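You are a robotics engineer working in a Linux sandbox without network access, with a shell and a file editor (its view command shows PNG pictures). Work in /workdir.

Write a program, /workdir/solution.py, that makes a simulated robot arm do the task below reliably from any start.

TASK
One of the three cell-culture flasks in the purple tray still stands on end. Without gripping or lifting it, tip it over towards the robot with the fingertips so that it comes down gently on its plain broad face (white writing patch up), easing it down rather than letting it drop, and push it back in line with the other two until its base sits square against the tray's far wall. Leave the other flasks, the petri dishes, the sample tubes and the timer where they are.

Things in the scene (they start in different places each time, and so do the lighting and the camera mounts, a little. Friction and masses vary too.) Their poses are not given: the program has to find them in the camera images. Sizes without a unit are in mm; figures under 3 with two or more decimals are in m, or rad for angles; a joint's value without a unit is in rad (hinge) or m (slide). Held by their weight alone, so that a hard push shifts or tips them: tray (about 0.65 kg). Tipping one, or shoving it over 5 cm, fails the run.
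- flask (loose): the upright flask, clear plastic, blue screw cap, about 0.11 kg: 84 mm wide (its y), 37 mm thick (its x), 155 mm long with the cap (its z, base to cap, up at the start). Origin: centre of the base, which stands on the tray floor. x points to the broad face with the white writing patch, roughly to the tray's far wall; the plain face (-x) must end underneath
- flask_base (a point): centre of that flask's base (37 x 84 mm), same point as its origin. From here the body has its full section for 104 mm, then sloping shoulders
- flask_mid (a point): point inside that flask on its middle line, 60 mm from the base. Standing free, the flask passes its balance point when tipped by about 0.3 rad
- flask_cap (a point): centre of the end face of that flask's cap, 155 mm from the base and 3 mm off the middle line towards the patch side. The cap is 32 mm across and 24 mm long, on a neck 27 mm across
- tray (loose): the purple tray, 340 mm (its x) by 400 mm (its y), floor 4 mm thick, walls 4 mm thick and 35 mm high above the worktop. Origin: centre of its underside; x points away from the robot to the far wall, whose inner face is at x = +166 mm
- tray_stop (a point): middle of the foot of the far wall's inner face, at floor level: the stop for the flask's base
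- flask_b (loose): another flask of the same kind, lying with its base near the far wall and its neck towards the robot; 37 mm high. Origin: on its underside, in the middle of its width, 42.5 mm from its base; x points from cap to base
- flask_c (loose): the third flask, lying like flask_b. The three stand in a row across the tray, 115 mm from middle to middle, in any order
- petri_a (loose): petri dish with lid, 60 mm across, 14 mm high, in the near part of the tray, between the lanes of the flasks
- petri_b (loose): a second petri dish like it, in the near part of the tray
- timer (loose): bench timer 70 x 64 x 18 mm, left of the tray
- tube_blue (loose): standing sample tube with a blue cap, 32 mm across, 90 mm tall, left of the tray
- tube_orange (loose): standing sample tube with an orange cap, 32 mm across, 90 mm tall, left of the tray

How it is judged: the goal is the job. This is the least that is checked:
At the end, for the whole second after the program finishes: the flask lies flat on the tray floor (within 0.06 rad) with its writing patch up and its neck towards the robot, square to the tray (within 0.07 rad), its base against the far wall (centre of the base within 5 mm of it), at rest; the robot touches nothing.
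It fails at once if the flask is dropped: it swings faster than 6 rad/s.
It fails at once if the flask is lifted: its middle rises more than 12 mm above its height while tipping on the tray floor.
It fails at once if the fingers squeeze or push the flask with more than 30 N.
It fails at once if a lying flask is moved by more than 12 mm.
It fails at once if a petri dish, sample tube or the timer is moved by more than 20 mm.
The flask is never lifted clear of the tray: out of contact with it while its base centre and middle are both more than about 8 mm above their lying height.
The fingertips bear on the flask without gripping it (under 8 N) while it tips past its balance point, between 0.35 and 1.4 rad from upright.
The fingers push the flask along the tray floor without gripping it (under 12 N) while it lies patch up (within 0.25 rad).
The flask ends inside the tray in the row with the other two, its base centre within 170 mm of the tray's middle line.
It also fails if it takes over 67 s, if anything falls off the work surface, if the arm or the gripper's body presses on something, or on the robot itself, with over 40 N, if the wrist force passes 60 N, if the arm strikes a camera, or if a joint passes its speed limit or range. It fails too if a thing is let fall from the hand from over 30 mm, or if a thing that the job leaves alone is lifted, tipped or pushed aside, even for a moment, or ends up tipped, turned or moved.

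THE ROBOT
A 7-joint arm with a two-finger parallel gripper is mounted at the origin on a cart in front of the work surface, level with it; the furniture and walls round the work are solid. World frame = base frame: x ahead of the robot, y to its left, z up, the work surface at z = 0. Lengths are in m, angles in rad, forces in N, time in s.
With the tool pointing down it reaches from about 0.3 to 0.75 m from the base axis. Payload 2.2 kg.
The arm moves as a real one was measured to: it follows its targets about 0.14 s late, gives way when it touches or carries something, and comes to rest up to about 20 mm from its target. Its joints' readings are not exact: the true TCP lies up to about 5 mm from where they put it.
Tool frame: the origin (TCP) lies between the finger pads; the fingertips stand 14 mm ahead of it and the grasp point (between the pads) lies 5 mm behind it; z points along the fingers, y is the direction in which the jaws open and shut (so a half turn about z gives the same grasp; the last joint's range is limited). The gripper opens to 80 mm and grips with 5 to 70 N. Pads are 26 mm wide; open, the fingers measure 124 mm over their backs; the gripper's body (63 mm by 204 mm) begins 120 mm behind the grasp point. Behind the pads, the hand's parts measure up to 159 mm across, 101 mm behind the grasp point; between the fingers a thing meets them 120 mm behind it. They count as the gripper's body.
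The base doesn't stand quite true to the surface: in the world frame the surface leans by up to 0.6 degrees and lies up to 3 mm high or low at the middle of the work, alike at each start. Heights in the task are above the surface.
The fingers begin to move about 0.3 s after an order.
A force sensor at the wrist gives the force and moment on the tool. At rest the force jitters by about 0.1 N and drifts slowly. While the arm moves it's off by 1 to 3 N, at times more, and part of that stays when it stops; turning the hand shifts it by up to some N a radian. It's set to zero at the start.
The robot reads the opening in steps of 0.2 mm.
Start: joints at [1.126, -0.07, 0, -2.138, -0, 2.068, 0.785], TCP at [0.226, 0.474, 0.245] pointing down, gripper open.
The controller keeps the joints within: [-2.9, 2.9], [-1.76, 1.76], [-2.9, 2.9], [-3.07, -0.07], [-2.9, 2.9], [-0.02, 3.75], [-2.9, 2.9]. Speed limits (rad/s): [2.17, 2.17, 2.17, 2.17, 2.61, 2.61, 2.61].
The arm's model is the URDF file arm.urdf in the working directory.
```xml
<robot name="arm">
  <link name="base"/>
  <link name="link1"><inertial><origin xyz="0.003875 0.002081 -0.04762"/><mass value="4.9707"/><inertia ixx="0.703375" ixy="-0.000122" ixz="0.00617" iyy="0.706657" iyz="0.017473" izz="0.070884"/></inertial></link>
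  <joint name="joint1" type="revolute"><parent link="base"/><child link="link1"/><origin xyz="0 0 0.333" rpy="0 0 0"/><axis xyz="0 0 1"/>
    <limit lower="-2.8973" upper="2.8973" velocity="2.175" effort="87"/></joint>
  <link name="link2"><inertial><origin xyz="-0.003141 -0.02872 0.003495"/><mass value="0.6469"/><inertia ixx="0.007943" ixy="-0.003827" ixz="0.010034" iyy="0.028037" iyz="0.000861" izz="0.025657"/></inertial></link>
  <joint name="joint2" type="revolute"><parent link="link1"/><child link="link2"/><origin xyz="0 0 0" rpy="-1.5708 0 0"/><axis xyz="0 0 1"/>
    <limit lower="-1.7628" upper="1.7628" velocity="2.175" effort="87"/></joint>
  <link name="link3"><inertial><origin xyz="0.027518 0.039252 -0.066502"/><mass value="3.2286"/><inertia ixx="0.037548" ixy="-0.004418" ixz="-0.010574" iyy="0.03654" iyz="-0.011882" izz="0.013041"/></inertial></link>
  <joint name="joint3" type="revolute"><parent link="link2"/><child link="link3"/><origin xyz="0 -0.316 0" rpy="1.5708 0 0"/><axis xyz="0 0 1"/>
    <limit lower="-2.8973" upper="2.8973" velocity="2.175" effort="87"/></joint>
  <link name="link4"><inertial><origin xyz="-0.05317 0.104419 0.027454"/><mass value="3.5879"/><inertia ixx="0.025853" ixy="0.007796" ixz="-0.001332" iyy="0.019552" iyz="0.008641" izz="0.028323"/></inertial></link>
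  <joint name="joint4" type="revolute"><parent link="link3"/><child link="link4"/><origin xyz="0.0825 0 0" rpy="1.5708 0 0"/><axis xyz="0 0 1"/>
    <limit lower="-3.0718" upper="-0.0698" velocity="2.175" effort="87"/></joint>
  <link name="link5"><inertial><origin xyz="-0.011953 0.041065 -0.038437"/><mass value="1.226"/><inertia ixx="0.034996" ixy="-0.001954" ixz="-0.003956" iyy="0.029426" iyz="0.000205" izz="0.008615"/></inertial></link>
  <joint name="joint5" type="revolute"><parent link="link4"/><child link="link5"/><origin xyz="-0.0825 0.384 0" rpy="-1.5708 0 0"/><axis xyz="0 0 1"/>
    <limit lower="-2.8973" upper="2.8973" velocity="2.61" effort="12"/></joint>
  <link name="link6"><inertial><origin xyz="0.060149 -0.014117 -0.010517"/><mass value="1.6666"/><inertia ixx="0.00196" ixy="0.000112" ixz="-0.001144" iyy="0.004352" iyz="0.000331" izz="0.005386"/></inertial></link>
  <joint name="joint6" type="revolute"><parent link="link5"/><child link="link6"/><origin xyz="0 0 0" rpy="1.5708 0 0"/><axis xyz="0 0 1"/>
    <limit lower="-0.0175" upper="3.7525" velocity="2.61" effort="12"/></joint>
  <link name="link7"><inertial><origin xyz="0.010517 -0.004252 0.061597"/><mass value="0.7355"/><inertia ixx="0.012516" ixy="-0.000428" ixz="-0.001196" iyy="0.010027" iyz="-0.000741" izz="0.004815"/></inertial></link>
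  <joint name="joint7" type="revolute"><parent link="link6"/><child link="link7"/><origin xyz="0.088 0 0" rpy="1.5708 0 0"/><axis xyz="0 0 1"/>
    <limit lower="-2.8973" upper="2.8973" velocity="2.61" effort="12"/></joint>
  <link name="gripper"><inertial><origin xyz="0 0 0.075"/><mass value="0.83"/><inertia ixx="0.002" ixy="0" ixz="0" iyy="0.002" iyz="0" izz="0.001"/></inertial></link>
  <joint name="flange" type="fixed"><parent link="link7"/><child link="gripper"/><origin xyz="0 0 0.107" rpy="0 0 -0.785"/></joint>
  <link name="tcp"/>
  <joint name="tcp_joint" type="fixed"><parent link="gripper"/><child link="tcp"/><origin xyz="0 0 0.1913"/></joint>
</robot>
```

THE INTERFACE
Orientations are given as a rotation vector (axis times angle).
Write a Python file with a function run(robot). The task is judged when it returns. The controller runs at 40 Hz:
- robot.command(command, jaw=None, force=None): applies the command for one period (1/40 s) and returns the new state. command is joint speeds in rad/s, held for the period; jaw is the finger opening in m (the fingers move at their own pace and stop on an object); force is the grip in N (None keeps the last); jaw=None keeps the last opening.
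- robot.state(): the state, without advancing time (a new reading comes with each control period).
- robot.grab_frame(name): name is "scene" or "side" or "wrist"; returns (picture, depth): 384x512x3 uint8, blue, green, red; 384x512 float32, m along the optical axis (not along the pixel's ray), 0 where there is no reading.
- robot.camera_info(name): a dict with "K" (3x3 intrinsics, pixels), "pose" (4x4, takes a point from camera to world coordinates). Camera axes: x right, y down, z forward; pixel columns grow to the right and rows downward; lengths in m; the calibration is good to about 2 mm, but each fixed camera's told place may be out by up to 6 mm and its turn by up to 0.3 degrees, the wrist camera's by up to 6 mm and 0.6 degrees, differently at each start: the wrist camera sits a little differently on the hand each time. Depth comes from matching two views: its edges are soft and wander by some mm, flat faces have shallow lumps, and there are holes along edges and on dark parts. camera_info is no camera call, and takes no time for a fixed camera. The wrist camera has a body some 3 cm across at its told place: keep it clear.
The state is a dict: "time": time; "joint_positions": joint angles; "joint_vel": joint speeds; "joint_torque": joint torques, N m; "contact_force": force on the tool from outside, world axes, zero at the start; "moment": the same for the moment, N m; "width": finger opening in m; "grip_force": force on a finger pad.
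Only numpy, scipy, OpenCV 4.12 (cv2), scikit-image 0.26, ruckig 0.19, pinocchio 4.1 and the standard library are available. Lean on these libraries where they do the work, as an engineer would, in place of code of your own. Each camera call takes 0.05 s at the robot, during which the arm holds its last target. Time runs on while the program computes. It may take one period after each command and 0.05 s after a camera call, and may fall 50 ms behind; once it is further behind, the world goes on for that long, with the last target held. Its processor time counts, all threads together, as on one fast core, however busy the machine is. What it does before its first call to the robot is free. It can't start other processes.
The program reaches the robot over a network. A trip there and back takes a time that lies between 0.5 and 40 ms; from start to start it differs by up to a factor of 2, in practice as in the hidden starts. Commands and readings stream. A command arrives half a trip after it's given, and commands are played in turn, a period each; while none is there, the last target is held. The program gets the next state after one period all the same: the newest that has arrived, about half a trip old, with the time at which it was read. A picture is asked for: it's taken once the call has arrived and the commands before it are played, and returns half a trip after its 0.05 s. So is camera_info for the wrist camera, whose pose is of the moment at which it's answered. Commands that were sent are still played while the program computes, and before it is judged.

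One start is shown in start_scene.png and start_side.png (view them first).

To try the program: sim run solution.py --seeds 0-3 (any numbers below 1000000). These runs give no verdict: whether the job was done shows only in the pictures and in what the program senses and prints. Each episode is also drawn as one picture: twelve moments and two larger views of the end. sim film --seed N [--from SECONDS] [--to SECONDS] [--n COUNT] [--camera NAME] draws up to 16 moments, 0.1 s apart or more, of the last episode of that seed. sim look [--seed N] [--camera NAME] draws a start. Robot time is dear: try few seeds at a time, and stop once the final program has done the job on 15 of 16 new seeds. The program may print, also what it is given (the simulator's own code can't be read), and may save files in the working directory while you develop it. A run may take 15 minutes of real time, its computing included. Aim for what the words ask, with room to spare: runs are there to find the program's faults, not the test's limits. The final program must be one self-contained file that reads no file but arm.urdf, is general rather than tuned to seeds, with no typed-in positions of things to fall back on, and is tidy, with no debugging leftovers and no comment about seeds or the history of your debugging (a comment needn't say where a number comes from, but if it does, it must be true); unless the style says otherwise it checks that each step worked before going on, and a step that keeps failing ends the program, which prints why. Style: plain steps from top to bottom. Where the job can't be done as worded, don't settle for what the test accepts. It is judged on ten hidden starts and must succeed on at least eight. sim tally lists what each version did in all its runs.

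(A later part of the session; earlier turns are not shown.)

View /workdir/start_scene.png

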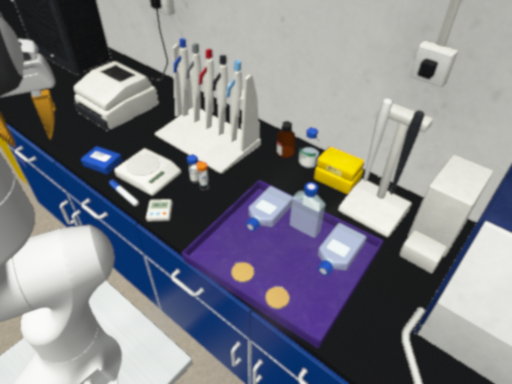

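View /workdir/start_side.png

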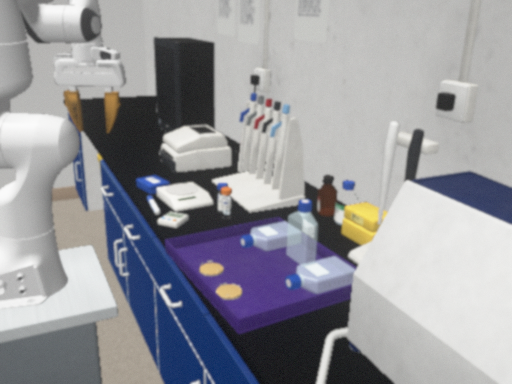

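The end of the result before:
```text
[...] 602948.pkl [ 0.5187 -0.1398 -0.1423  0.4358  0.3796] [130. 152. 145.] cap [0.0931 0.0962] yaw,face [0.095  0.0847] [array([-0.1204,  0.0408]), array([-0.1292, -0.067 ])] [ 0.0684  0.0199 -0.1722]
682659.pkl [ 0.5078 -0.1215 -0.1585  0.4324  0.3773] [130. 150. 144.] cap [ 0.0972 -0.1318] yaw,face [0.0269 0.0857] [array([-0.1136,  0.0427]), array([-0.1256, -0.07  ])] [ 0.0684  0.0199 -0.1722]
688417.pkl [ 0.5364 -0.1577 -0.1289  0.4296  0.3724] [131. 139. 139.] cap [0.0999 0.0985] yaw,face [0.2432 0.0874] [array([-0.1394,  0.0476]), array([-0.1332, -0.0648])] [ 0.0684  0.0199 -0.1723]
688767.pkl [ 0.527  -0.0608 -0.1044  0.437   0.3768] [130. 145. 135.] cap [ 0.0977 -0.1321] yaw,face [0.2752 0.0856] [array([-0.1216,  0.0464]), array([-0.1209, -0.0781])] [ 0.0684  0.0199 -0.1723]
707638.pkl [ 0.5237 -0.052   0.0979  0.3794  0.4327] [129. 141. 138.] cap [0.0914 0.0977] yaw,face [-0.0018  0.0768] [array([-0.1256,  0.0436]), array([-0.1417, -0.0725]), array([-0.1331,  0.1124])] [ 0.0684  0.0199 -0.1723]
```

```bash
cd /workdir; cat > dev/ik.py <<'E'
import numpy as np, pinocchio as pin
np.set_printoptions(precision=2,suppress=True,linewidth=200)
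M=pin.buildModelFromUrdf('arm.urdf');D=M.createData();F=M.getFrameId('tcp')
lo,hi=M.lowerPositionLimit,M.upperPositionLimit
def fk(q):
    pin.framesForwardKinematics(M,D,q);return D.oMf[F].copy()
def ik(p,R,q,q3=None,it=60):
    q=q.copy()
    for i in range(it):
        T=fk(q);J=pin.computeFrameJacobian(M,D,q,F,pin.LOCAL_WORLD_ALIGNED)
        e=np.r_[p-T.translation,pin.log3(R@T.rotation.T)]
        g=.02/np.maximum(q-lo,.02)**2-.02/np.maximum(hi-q,.02)**2
        Ji=J.T@np.linalg.inv(J@J.T+1e-5*np.eye(6))
        n=np.linalg.svd(J)[2][-1]
        dq=Ji@e+n*np.clip(n@g*.1,-.03,.03)
        q+=dq*min(1,.2/abs(dq).max())
    return q
def pose(tip,yaw,al,w=.08):
    ex=np.array([np.cos(yaw),np.sin(yaw),0]);ez=np.array([0,0,1.]);ey=np.cross(ez,ex)
    y=ex*np.cos(al)+ez*np.sin(al);z=ex*np.sin(al)-ez*np.cos(al)
    return np.array(tip)+y*w/2-z*.014,np.c_[ey,y,z]
if __name__=='__main__':
  for tip,yaw in [((.42,0,.005),0),((.42,-.05,.005),-.15),((.42,.07,.005),.2),((.44,.07,.005),-.25),((.42,-.15,.005),-.3),((.41,-.26,.005),-.3),((.45,-.26,.005),.3),((.46,0,.005),0)]:
    print(tip,yaw)
    for s in (0,1,-1):
      q=np.array([-s*.5,0,s*.5,-2.4,0,2.5,-.8])
      for al in (.3,.45,.55,.65,.75):
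        q=ik(*pose(tip,yaw,al),q,it=150)
        fk(q)
        if al>.4 and (s==0 or al==.75):print('  ',s,al,q,D.oMi[4].translation,D.oMi[6].translation)
E
python3 dev/ik.py; python3 -c "import mujoco;print(mujoco.__version__)"
```

```text
(0.42, 0, 0.005) 0
   0 0.45 [ 0.05  0.11 -0.06 -2.92 -0.02  3.48 -0.77] [0.12 0.   0.64] [ 0.24 -0.    0.27]
   0 0.55 [ 0.02  0.17 -0.02 -2.98 -0.01  3.7  -0.78] [0.13 0.   0.63] [ 0.22 -0.    0.25]
   0 0.65 [ 0.    0.27 -0.   -3.01 -0.    3.93 -0.79] [0.16 0.   0.62] [ 0.19 -0.    0.22]
   0 0.75 [ 0.    0.4  -0.   -3.02 -0.    4.17 -0.79] [0.2  0.   0.59] [ 0.17 -0.    0.2 ]
   1 0.75 [ 0.    0.4  -0.   -3.02 -0.    4.17 -0.79] [0.2  0.   0.59] [ 0.17 -0.    0.2 ]
   -1 0.75 [ 0.    0.4  -0.   -3.02 -0.    4.17 -0.79] [0.2  0.   0.59] [ 0.17 -0.    0.2 ]
(0.42, -0.05, 0.005) -0.15
   0 0.45 [ 0.36  0.13 -0.51 -2.91 -0.17  3.48 -0.6 ] [0.12 0.   0.64] [ 0.24 -0.04  0.27]
   0 0.55 [ 0.15  0.18 -0.26 -2.97 -0.03  3.69 -0.7 ] [ 0.14 -0.    0.63] [ 0.22 -0.03  0.25]
   0 0.65 [ 0.07  0.27 -0.17 -3.   -0.    3.92 -0.71] [ 0.16 -0.    0.62] [ 0.19 -0.02  0.22]
   0 0.75 [ 0.1   0.4  -0.18 -3.02 -0.    4.16 -0.68] [0.2  0.   0.59] [ 0.17 -0.02  0.2 ]
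   1 0.75 [-1.93  0.76  1.4  -2.85 -2.64  2.51  1.13] [-0.   -0.24  0.55] [ 0.25 -0.11  0.28]
   -1 0.75 [ 0.1   0.4  -0.18 -3.02 -0.    4.16 -0.68] [0.2  0.   0.59] [ 0.17 -0.02  0.2 ]
(0.42, 0.07, 0.005) 0.2
   0 0.45 [-0.24  0.13  0.43 -2.9   0.13  3.47 -0.94] [0.12 0.01 0.64] [0.24 0.05 0.27]
   0 0.55 [-0.1   0.18  0.25 -2.96  0.02  3.68 -0.87] [0.14 0.01 0.63] [0.22 0.04 0.25]
   0 0.65 [-0.04  0.27  0.18 -2.99 -0.    3.91 -0.87] [0.16 0.01 0.62] [0.2  0.03 0.22]
   0 0.75 [-0.07  0.4   0.2  -3.01 -0.    4.15 -0.9 ] [0.2  0.   0.59] [0.18 0.03 0.2 ]
   1 0.75 [-0.07  0.4   0.2  -3.01 -0.    4.15 -0.9 ] [0.2  0.   0.59] [0.18 0.03 0.2 ]
   -1 0.75 [ 2.04  1.01 -1.34 -2.87  2.59  2.38 -2.42] [-0.05  0.28  0.48] [0.23 0.12 0.26]
(0.44, 0.07, 0.005) -0.25
   0 0.45 [ 0.25  0.13 -0.22 -2.59 -1.72  3.05  1.2 ] [0.12 0.01 0.64] [0.35 0.01 0.32]
   0 0.55 [ 0.22  0.11 -0.14 -2.6  -2.07  2.96  1.59] [0.12 0.01 0.64] [0.35 0.03 0.33]
   0 0.65 [ 0.21  0.08 -0.06 -2.64 -2.25  2.84  1.82] [0.11 0.02 0.64] [0.33 0.05 0.32]
   0 0.75 [ 0.21  0.06  0.   -2.71 -2.35  2.7   1.96] [0.1  0.02 0.64] [0.31 0.07 0.32]
   1 0.75 [-0.17  0.06  0.38 -2.71 -2.34  2.68  1.94] [0.1  0.01 0.64] [0.31 0.07 0.32]
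   -1 0.75 [ 1.56  0.7  -1.09 -2.95  0.    3.79  0.2 ] [0.07 0.23 0.55] [0.21 0.05 0.23]
(0.42, -0.15, 0.005) -0.3
   0 0.45 [-0.87  0.18  0.59 -2.83  0.32  3.45 -1.12] [ 0.11 -0.06  0.63] [ 0.26 -0.07  0.27]
   0 0.55 [-0.72  0.21  0.38 -2.9   0.08  3.65 -0.94] [ 0.13 -0.07  0.63] [ 0.23 -0.08  0.25]
   0 0.65 [-0.58  0.29  0.21 -2.94 -0.    3.87 -0.88] [ 0.15 -0.08  0.61] [ 0.21 -0.07  0.22]
   0 0.75 [-0.61  0.4   0.23 -2.96 -0.    4.1  -0.92] [ 0.17 -0.1   0.59] [ 0.19 -0.07  0.2 ]
   1 0.75 [-0.61  0.4   0.23 -2.96 -0.    4.1  -0.92] [ 0.17 -0.1   0.59] [ 0.19 -0.07  0.2 ]
   -1 0.75 [ 1.48  1.06 -1.33 -2.82  2.56  2.35 -2.39] [0.11 0.28 0.47] [ 0.27 -0.01  0.26]
(0.41, -0.26, 0.005) -0.3
   0 0.45 [-0.56  0.22  0.16 -2.48  1.69  3.13 -2.59] [ 0.13 -0.07  0.62] [ 0.36 -0.15  0.31]
   0 0.55 [ 0.92  0.76 -1.33 -2.59  2.03  2.44 -2.52] [0.2  0.14 0.55] [ 0.32 -0.14  0.3 ]
   0 0.65 [ 1.04  1.07 -1.39 -2.68  2.26  2.15 -2.48] [0.21 0.2  0.47] [ 0.29 -0.13  0.28]
   0 0.75 [ 1.08  1.17 -1.36 -2.75  2.45  2.05 -2.52] [0.21 0.22 0.44] [ 0.27 -0.13  0.27]
   1 0.75 [-1.62  0.58  0.88 -2.85 -0.    3.88 -1.46] [ 0.05 -0.22  0.57] [ 0.2  -0.14  0.21]
   -1 0.75 [ 1.08  1.17 -1.36 -2.75  2.45  2.05 -2.52] [0.21 0.22 0.44] [ 0.27 -0.13  0.27]
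(0.45, -0.26, 0.005) 0.3
   0 0.45 [-0.97  0.27  0.45 -2.44  0.97  2.88 -2.56] [ 0.12 -0.11  0.62] [ 0.34 -0.2   0.31]
   0 0.55 [-1.71  0.5   1.09 -2.54  0.51  3.08 -2.33] [ 0.05 -0.19  0.59] [ 0.3  -0.21  0.29]
   0 0.65 [-1.9   0.67  1.16 -2.6   0.18  3.16 -2.19] [-0.   -0.24  0.56] [ 0.26 -0.23  0.27]
   0 0.75 [-2.02  0.82  1.14 -2.62 -0.12  3.2  -2.07] [-0.04 -0.26  0.52] [ 0.23 -0.24  0.24]
   1 0.75 [-2.02  0.82  1.14 -2.62 -0.15  3.2  -2.04] [-0.04 -0.26  0.52] [ 0.23 -0.24  0.24]
   -1 0.75 [-2.02  0.82  1.14 -2.62 -0.11  3.2  -2.07] [-0.04 -0.26  0.52] [ 0.23 -0.24  0.24]
(0.46, 0, 0.005) 0
   0 0.45 [ 0.03  0.17 -0.03 -2.8  -0.03  3.42 -0.76] [0.14 0.   0.63] [ 0.28 -0.    0.27]
   0 0.55 [ 0.03  0.22 -0.03 -2.86 -0.02  3.63 -0.77] [0.15 0.   0.62] [ 0.26 -0.    0.25]
   0 0.65 [ 0.    0.29 -0.   -2.9  -0.    3.84 -0.79] [0.17 0.   0.61] [ 0.23 -0.    0.22]
   0 0.75 [ 0.    0.39 -0.   -2.92 -0.    4.07 -0.79] [0.2  0.   0.59] [ 0.21 -0.    0.2 ]
   1 0.75 [ 0.    0.39 -0.   -2.92 -0.    4.07 -0.79] [0.2  0.   0.59] [ 0.21 -0.    0.2 ]
   -1 0.75 [ 0.    0.39 -0.   -2.92 -0.    4.07 -0.79] [0.2  0.   0.59] [ 0.21 -0.    0.2 ]
3.10.0
```

```bash
cd /workdir; cat > dev/probe2.py <<'E'
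import numpy as np, pickle, pinocchio as pin
M=pin.buildModelFromUrdf('/workdir/arm.urdf');D=M.createData();F=M.getFrameId('tcp')
def fk(q):
    pin.framesForwardKinematics(M,D,q);return D.oMf[F].copy()
def ik(p,R,q):
    q=q.copy()
    for i in range(40):
        T=fk(q);J=pin.computeFrameJacobian(M,D,q,F,pin.LOCAL_WORLD_ALIGNED)
        e=np.r_[p-T.translation,pin.log3(R@T.rotation.T)]
        if abs(e).max()<1e-6:break
        dq=J.T@np.linalg.solve(J@J.T+1e-5*np.eye(6),e)
        q+=dq*min(1,.2/abs(dq).max())
    return q
def rot(yaw,al,spin):
    return pin.rpy.rpyToMatrix(0,0,yaw)@pin.rpy.rpyToMatrix(0,-al,0)@pin.rpy.rpyToMatrix(np.pi,0,spin)
def run(robot):
    s=robot.state();qt=s['joint_positions'].copy();log=[];fr=[]
    def step(q,jaw=None):
        nonlocal qt,s
        s=robot.command((q-qt)*40,jaw);qt=q.copy();log.append((qt,s))
    def mj(q,T):
        q0=qt.copy()
        for t in np.arange(1,T*40+1)/(T*40): step(q0+(q-q0)*(10*t**3-15*t**4+6*t**5))
    def hold(T,jaw=None):
        for i in range(int(T*40)):step(qt,jaw)
    def snap():
        fr.append((robot.grab_frame('wrist'),robot.camera_info('wrist'),robot.state()))
    snap()
    q=ik([.52,-.07,.23],rot(-.17,.4,1.57),np.array([-.1,0,0,-2.3,0,2.6,-.8]))
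    mj(q,3);hold(1);snap();snap()
    mj(ik([.62,-.08,.21],rot(-.17,.25,1.57),qt),2);hold(1);snap()
    hold(1.5,.037);snap();hold(1.5,.08)
    mj(ik([.58,-.15,.25],rot(-.17,0,0),qt),2);hold(1);snap()
    mj(ik([.5,-.05,.2],rot(-.17,.5,1.57),qt),2);hold(1);snap()
    mj(ik([.48,-.05,.06],rot(-.17,.5,1.57),qt),4);hold(1);snap()
    mj(ik([.47,-.05,.06],rot(-.17,.5,1.57),qt),2);hold(.5)
    mj(ik([.47,-.05,.07],rot(-.17,.5,1.57),qt),2);hold(.5)
    pickle.dump((log,fr),open('/workdir/dev/p2.pkl','wb'))
E
sim run dev/probe2.py --seeds 0
cat > dev/plot.py <<'E'
import cv2,numpy as np
COL=[(0,0,220),(0,150,0),(220,0,0),(0,160,200),(200,0,200),(160,160,0),(0,0,0)]
def plot(t,Y,title,W=1500,H=230):
    Y=np.asarray(Y,float).reshape(len(t),-1);t=np.asarray(t);im=np.full((H,W,3),255,np.uint8)
    lo,hi=np.nanmin(Y),np.nanmax(Y)+1e-9
    X=lambda x:(60+(x-t[0])/(t[-1]-t[0])*(W-70));Z=lambda y:(H-20-(y-lo)/(hi-lo)*(H-35))
    g=10**np.floor(np.log10((hi-lo)/2));g*=2 if (hi-lo)/g>10 else 1
    for y in np.arange(np.ceil(lo/g)*g,hi,g):
        cv2.line(im,(60,int(Z(y))),(W,int(Z(y))),(220,220,220));cv2.putText(im,'%.3g'%round(y,6),(0,int(Z(y))+4),0,.4,(0,0,0))
    for x in np.arange(np.ceil(t[0]),t[-1]):
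        cv2.line(im,(int(X(x)),0),(int(X(x)),H-20),(220,220,220));cv2.putText(im,'%d'%x,(int(X(x)),H-5),0,.4,(0,0,0))
    for k in range(Y.shape[1]): cv2.polylines(im,[np.c_[X(t),Z(Y[:,k])].astype(np.int32)],False,COL[k],1,cv2.LINE_AA)
    cv2.putText(im,title,(70,12),0,.5,(0,0,0));return im
E
cat > dev/v3.py <<'E'
import pickle,cv2,numpy as np,sys
sys.path.insert(0,'dev')
from probe2 import fk
from plot import plot
np.set_printoptions(precision=4,suppress=True,linewidth=200)
log,fr=pickle.load(open('dev/p2.pkl','rb'))
t=[s['time'] for q,s in log]
cv2.imwrite('dev/v.png',np.vstack([plot(t,[fk(q).translation for q,s in log],'p'),plot(t,np.clip([(fk(s['joint_positions']).translation-fk(q).translation)*1e3 for q,s in log],-25,25),'err mm'),plot(t,np.clip([s['joint_positions']-q for q,s in log],-.04,.04),'qerr'),plot(t,[s['contact_force'] for q,s in log],'F'),plot(t,[s['width'] for q,s in log],'w')]))
rows=[]
for (im,dep),info,s in fr[1:2]+fr[3:]:
    K,T=info['K'],info['pose'];print((np.linalg.inv(fk(s['joint_positions']).homogeneous)@T)[:3].ravel())
    v,u=np.mgrid[:384,:512]
    P=np.stack([(u-K[0,2])/K[0,0]*dep,(v-K[1,2])/K[1,1]*dep,dep],-1)@T[:3,:3].T+T[:3,3]
    h=cv2.applyColorMap(np.clip((P[...,2]+.02)/.2*255,0,255).astype(np.uint8),cv2.COLORMAP_TURBO);h[dep==0]=0
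    rows.append(np.hstack([im,h]))
cv2.imwrite('dev/w.png',np.hstack([np.vstack(rows[:3]),np.vstack(rows[3:])]))
E
python3 dev/v3.py
```

View /workdir/dev/v.png

View /workdir/dev/w.png

```text
seed 0: ran (27.71 s)
  peaks (forces smoothed over 0.04 s; joint_speed as a share of its limit): {'wrist_N': 0.74, 'joint_speed': 0.5}
seed 0 drawn, picture: /workdir/pics/film_14_0.png
1 run
[ 0.0008 -0.9729 -0.2313  0.0684  1.      0.0008  0.0002  0.0199  0.     -0.2313  0.9729 -0.1723]
[ 0.0008 -0.9729 -0.2313  0.0684  1.      0.0008  0.0002  0.0199  0.     -0.2313  0.9729 -0.1723]
[ 0.0008 -0.9729 -0.2313  0.0684  1.      0.0008  0.0002  0.0199  0.     -0.2313  0.9729 -0.1723]
[ 0.0008 -0.9729 -0.2313  0.0684  1.      0.0008  0.0002  0.0199  0.     -0.2313  0.9729 -0.1723]
[ 0.0008 -0.9729 -0.2313  0.0684  1.      0.0008  0.0002  0.0199  0.     -0.2313  0.9729 -0.1723]
[ 0.0008 -0.9729 -0.2313  0.0684  1.      0.0008  0.0002  0.0199  0.     -0.2313  0.9729 -0.1723]
```

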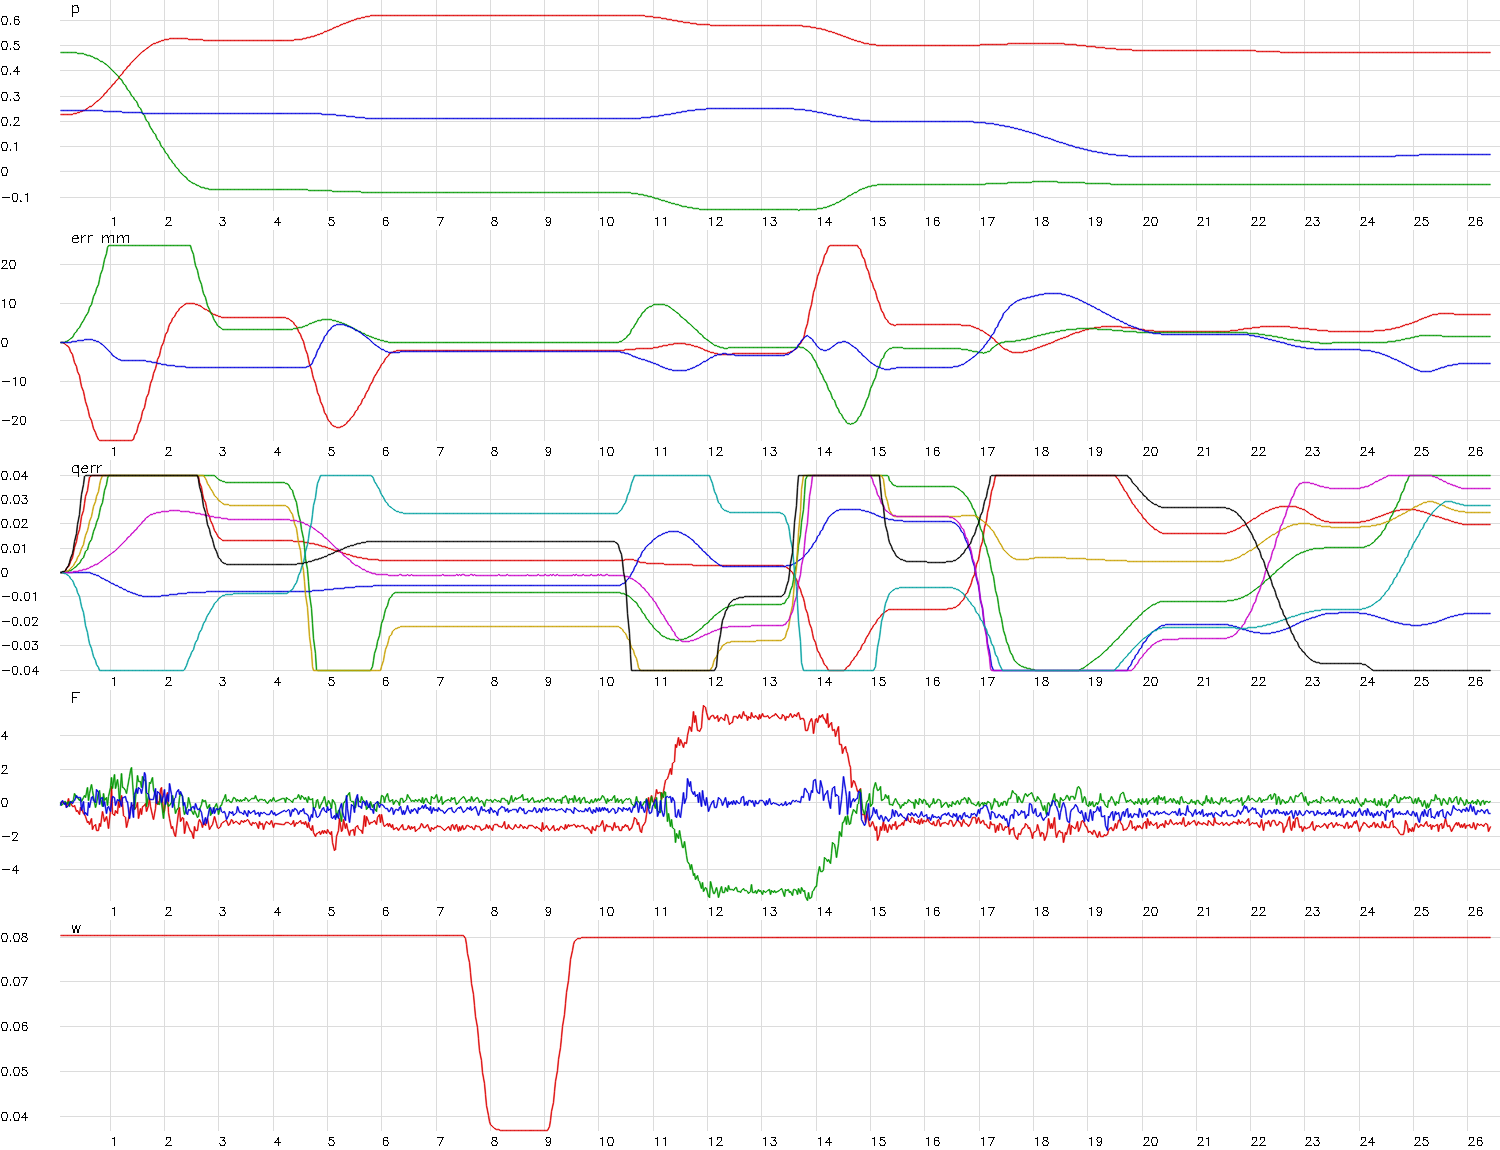

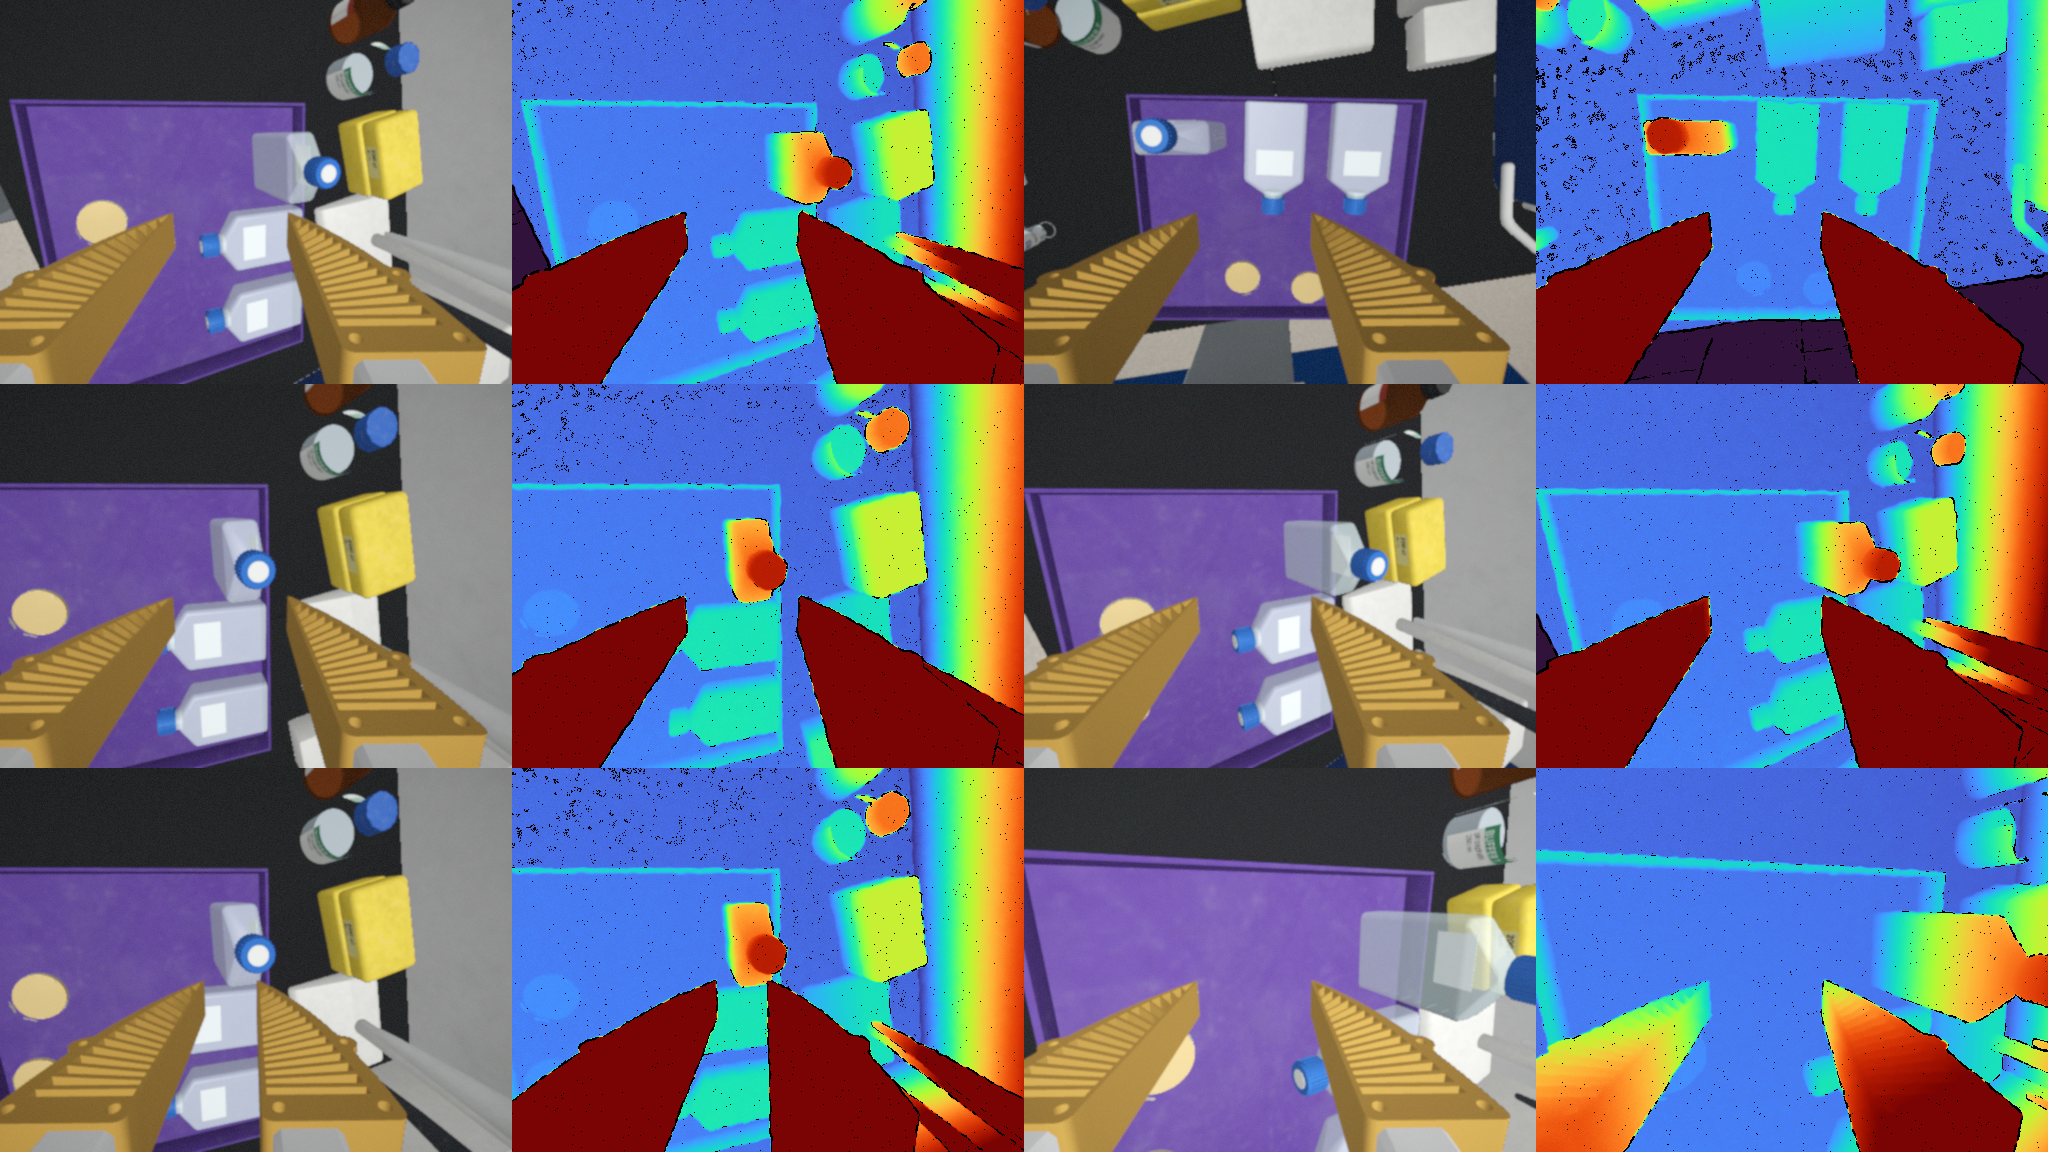

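```bash
cd /workdir; cat > dev/ident.py <<'E'
import pickle,cv2,numpy as np,sys,pinocchio as pin
sys.path.insert(0,'dev')
from probe2 import fk,M,D,F
from plot import plot
from scipy.signal import savgol_filter as sg
np.set_printoptions(precision=3,suppress=True,linewidth=200)
log,fr=pickle.load(open('dev/p2.pkl','rb'))
t=np.array([s['time'] for q,s in log]);QT=np.array([q for q,s in log]);Q=np.array([s['joint_positions'] for q,s in log]);TA=np.array([s['joint_torque'] for q,s in log])
print(np.diff(t)[:10],Q[140:155].std(0)*1e3,TA[140:155].std(0))
V=sg(Q,7,3,1,.025,axis=0);A=sg(Q,9,3,2,.025,axis=0)
G=np.array([pin.rnea(M,D,q,v,a).copy() for q,v,a in zip(Q,V,A)]);G0=np.array([pin.rnea(M,D,q,0*v,0*a).copy() for q,v,a in zip(Q,V,A)])
for dl in (0,.5,1,1.5,2,3):
    Qd=np.array([np.interp(np.arange(len(t))-dl,np.arange(len(t)),QT[:,j]) for j in range(7)]).T
    X=[];Y=[]
    for i in range(len(t)):
        J=pin.computeFrameJacobian(M,D,Q[i],M.getFrameId('gripper'),pin.LOCAL_WORLD_ALIGNED);e=Qd[i]-Q[i];v=V[i]
        x=np.c_[np.diag(e),J[:3].T@J[:3]@e,J[3:].T@J[3:]@e,-np.diag(v),-J[:3].T@J[:3]@v,-J[3:].T@J[3:]@v,-np.diag(np.sign(v)),-np.eye(7),-A[i]]
        m=abs(v)>.01;X.append(x[m]);Y.append((G-G0)[i][m])
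    X=np.vstack(X);Y=np.concatenate(Y)
    k0=np.array([40,30,50,25,35,25,10.])
    k,r,*_=np.linalg.lstsq(X[:,7:],Y-X[:,:7]@k0,rcond=None)
    print(dl,np.sqrt(r/len(Y)),k[:2],k[2:9],k[9:11],k[11:18],k[18:])
cv2.imwrite('dev/v.png',np.vstack([plot(t,TA-G,'tau-model',H=400),plot(t,Q,'q',H=400)]))
E
python3 dev/ident.py
```

View /workdir/dev/v.png

```text
[0.025 0.025 0.025 0.025 0.025 0.025 0.025 0.025 0.025 0.025] [0.001 0.001 0.001 0.001 0.001 0.002 0.003] [0.007 0.008 0.007 0.009 0.006 0.009 0.009]
0 [0.101] [244.188  12.741] [6.217 6.572 6.875 5.612 3.686 2.923 1.218] [22.982  1.914] [0.819 1.16  0.74  0.799 1.076 0.544 0.373] [ 0.074 -0.851  0.101  0.289 -0.004 -0.027  0.085  0.143]
0.5 [0.104] [258.041  13.161] [5.721 6.324 6.237 5.374 3.223 2.597 1.078] [21.526  1.834] [0.824 1.169 0.733 0.812 1.083 0.54  0.376] [ 0.076 -0.871  0.104  0.296  0.001 -0.023  0.082  0.091]
1 [0.109] [269.57   13.341] [5.233 6.065 5.599 5.141 2.767 2.273 0.939] [19.489  1.712] [0.827 1.173 0.725 0.822 1.088 0.535 0.377] [ 0.079 -0.885  0.109  0.301  0.005 -0.02   0.08   0.036]
1.5 [0.116] [277.344  13.277] [4.74  5.78  4.962 4.894 2.322 1.953 0.803] [16.861  1.551] [0.83  1.171 0.716 0.828 1.09  0.53  0.376] [ 0.083 -0.892  0.116  0.303  0.007 -0.018  0.078 -0.012]
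2 [0.126] [281.589  13.052] [4.254 5.478 4.329 4.648 1.882 1.638 0.667] [13.763  1.374] [0.832 1.164 0.706 0.828 1.091 0.525 0.374] [ 0.089 -0.893  0.125  0.302  0.009 -0.017  0.076 -0.061]
3 [0.145] [280.291  12.478] [3.268 4.813 3.074 4.121 1.015 1.019 0.403] [6.792 1.014] [0.835 1.136 0.686 0.812 1.088 0.518 0.369] [ 0.101 -0.879  0.144  0.291  0.011 -0.018  0.073 -0.141]
```

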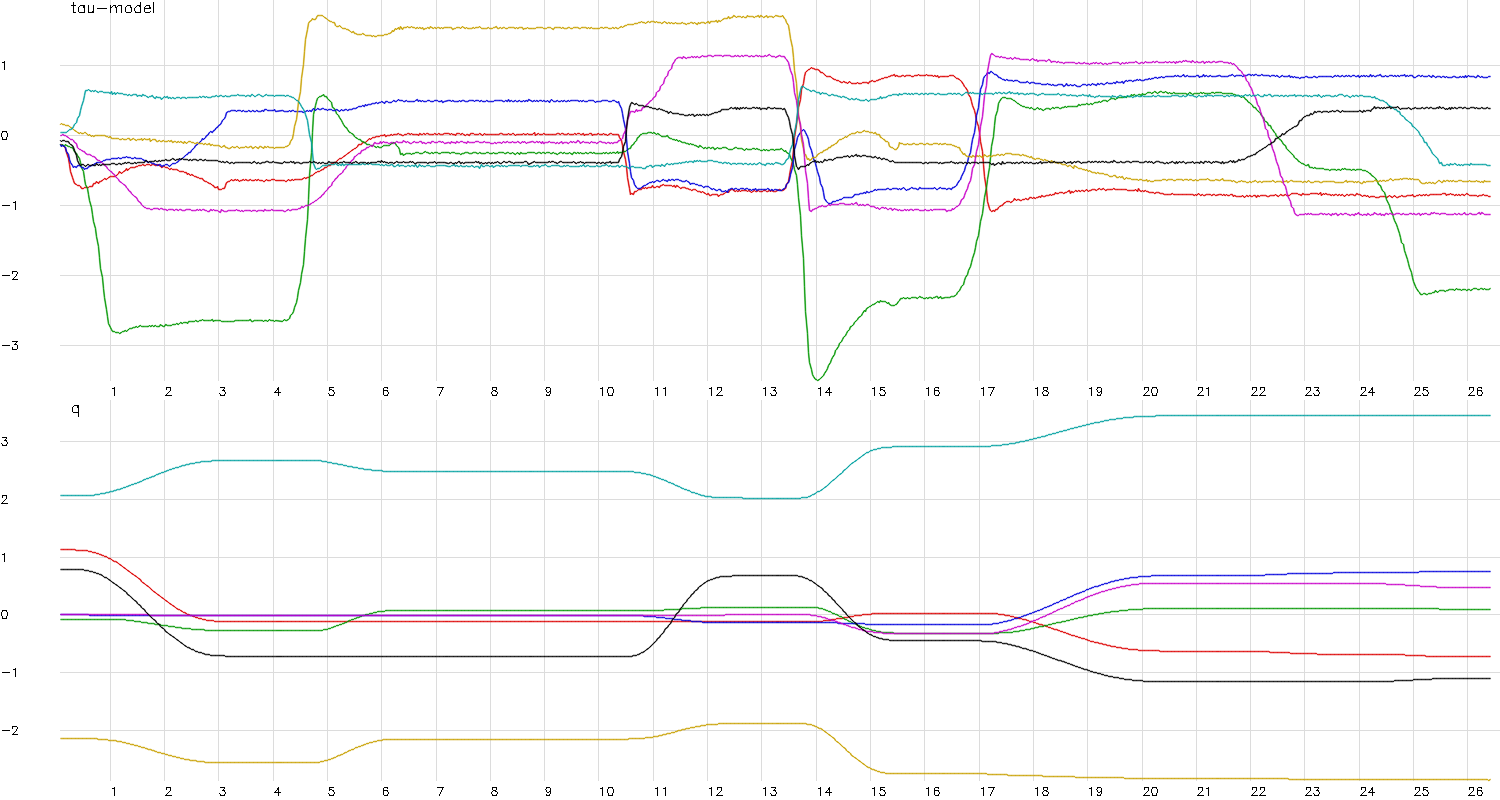

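```bash
cd /workdir; cat >> dev/ident.py <<'E'
print('from torque')
for dl in (0,.5,1,1.5,2):
    Qd=np.array([np.interp(np.arange(len(t))-dl,np.arange(len(t)),QT[:,j]) for j in range(7)]).T
    X=[];Y=[]
    for i in range(len(t)):
        J=pin.computeFrameJacobian(M,D,Q[i],M.getFrameId('gripper'),pin.LOCAL_WORLD_ALIGNED);e=Qd[i]-Q[i];v=V[i]
        X.append(np.c_[np.diag(e),J[:3].T@J[:3]@e,J[3:].T@J[3:]@e,-np.diag(v),-J[:3].T@J[:3]@v,-J[3:].T@J[3:]@v,np.eye(7)]);Y.append((TA-G0)[i])
    X=np.vstack(X);Y=np.concatenate(Y)
    k,r,*_=np.linalg.lstsq(X,Y,rcond=None);print(dl,np.sqrt(r/len(Y)),k)
E
python3 dev/ident.py | tail -6
cat > dev/armsim.py <<'E'
import numpy as np,pinocchio as pin,sys,cv2
sys.path.insert(0,'dev')
from probe2 import fk,ik,rot,M,D,F
from plot import plot
G=M.getFrameId('gripper')
Kq=np.diag([40,30,50,25,35,25,10.]);Kx=np.diag([400,400,400,15,15,15.]);Dq=np.diag([4,6,5,5,3,2,1.]);Dx=np.diag([37,37,37,2,2,2.])
FR=np.array([.82,1.3,.75,.9,1.08,.5,.38])
class Sim:
    def __init__(s,q,dl,fs): s.q=q.copy();s.v=np.zeros(7);s.buf=[q.copy()]*dl;s.fr=FR*fs
    def step(s,qt):
        s.buf.append(qt.copy());qt=s.buf.pop(0)
        J=pin.computeFrameJacobian(M,D,s.q,G,pin.LOCAL_WORLD_ALIGNED);K=Kq+J.T@Kx@J;B=Dq+J.T@Dx@J
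        H=pin.crba(M,D,s.q).copy();H=np.triu(H)+np.triu(H,1).T+.1*np.eye(7);h=.005;A=H+h*B
        for i in range(5):
            b=H@s.v+h*(K@(qt-s.q)+[0,1.1,0,-.5,0,0,0]);v=s.v.copy()
            for it in range(12):
                for j in range(7):
                    r=b[j]-A[j]@v+A[j,j]*v[j];v[j]=np.sign(r)*max(abs(r)-h*s.fr[j],0)/A[j,j]
            s.v=v;s.q=s.q+h*v
        return s.q
sm=lambda t:t*t*(3-2*t)
q=ik([.62,-.08,.2],rot(-.3,.2,1.57),np.array([-.1,0,0,-2.3,0,2.6,-.8]));path=[q]*60
for t in np.linspace(0,1,60):path.append(ik([.62,-.08,.2-.045*sm(t)],rot(-.3,.2,1.57),path[-1]))
for t in np.linspace(0,1,320):
    th=1.5*sm(t);path.append(ik([.62-.15*np.sin(th),-.08+.04*np.sin(th),.155*np.cos(th)],rot(-.3,.2+.2*th,1.57),path[-1]))
p=fk(path[-1]).translation
for t in np.linspace(0,1,40):path.append(ik(p+[0,0,.002*sm(t)],rot(-.3,.5,1.57),path[-1]))
for t in np.linspace(0,1,100):path.append(ik(p+[-.02*sm(t),0,.002],rot(-.3,.5,1.57),path[-1]))
path=np.array(path+[path[-1]]*60);ims=[]
for kp,ki,ff,ke,dl in [(.7,5,0,0,2),(.7,5,.9,0,2),(1,6,.9,0,2),(1,5,.9,1,2),(1,5,.9,3,2),(1,5,.9,1,3),(2,8,.9,1,2)]:
    S=Sim(path[0],dl,1.);q=S.q;I=np.zeros(7);s=np.zeros(7);E=[]
    P=np.vstack([path[:1]]*2+[path]+[path[-1:]]*8)
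    for i in range(2,len(path)+2):
        e=P[i-1]-q;I+=ki*e*.025
        J=pin.computeFrameJacobian(M,D,q,G,pin.LOCAL_WORLD_ALIGNED);K=Kq+J.T@Kx@J
        s=np.clip(s+(P[i+3]-P[i+2]+ke*e*.025)/.0003,-1,1)
        q=S.step(P[i+5]+ff*np.linalg.solve(K,FR*s)+kp*e+I);E.append((fk(q).translation-fk(P[i]).translation)*1e3)
    ims.append(plot(np.arange(len(E))*.025,E,str((kp,ki,ff,ke,dl)),H=170))
cv2.imwrite('dev/v.png',np.vstack(ims))
E
python3 dev/armsim.py
```

View /workdir/dev/v.png

```text
1 [0.024] [ 40.355  29.945  51.04   24.348  35.199  25.18   10.004 400.939  14.771   5.071   5.979   5.78    5.495   2.941   2.212   0.946  35.216   1.944   0.002  -0.093   0.001   0.226  -0.007   0.066
  -0.082]
1.5 [0.046] [ 40.228  30.053  51.423  24.224  35.2    25.432  10.039 410.22   14.852   4.56    5.729   5.166   5.26    2.507   1.915   0.816  31.089   1.78    0.     -0.084  -0.001   0.225  -0.008   0.064
  -0.081]
2 [0.073] [ 39.996  30.221  51.734  23.981  35.231  25.706  10.041 417.354  14.671   4.041   5.462   4.534   4.999   2.079   1.614   0.682  26.588   1.584  -0.002  -0.078  -0.003   0.224  -0.009   0.064
  -0.081]
```

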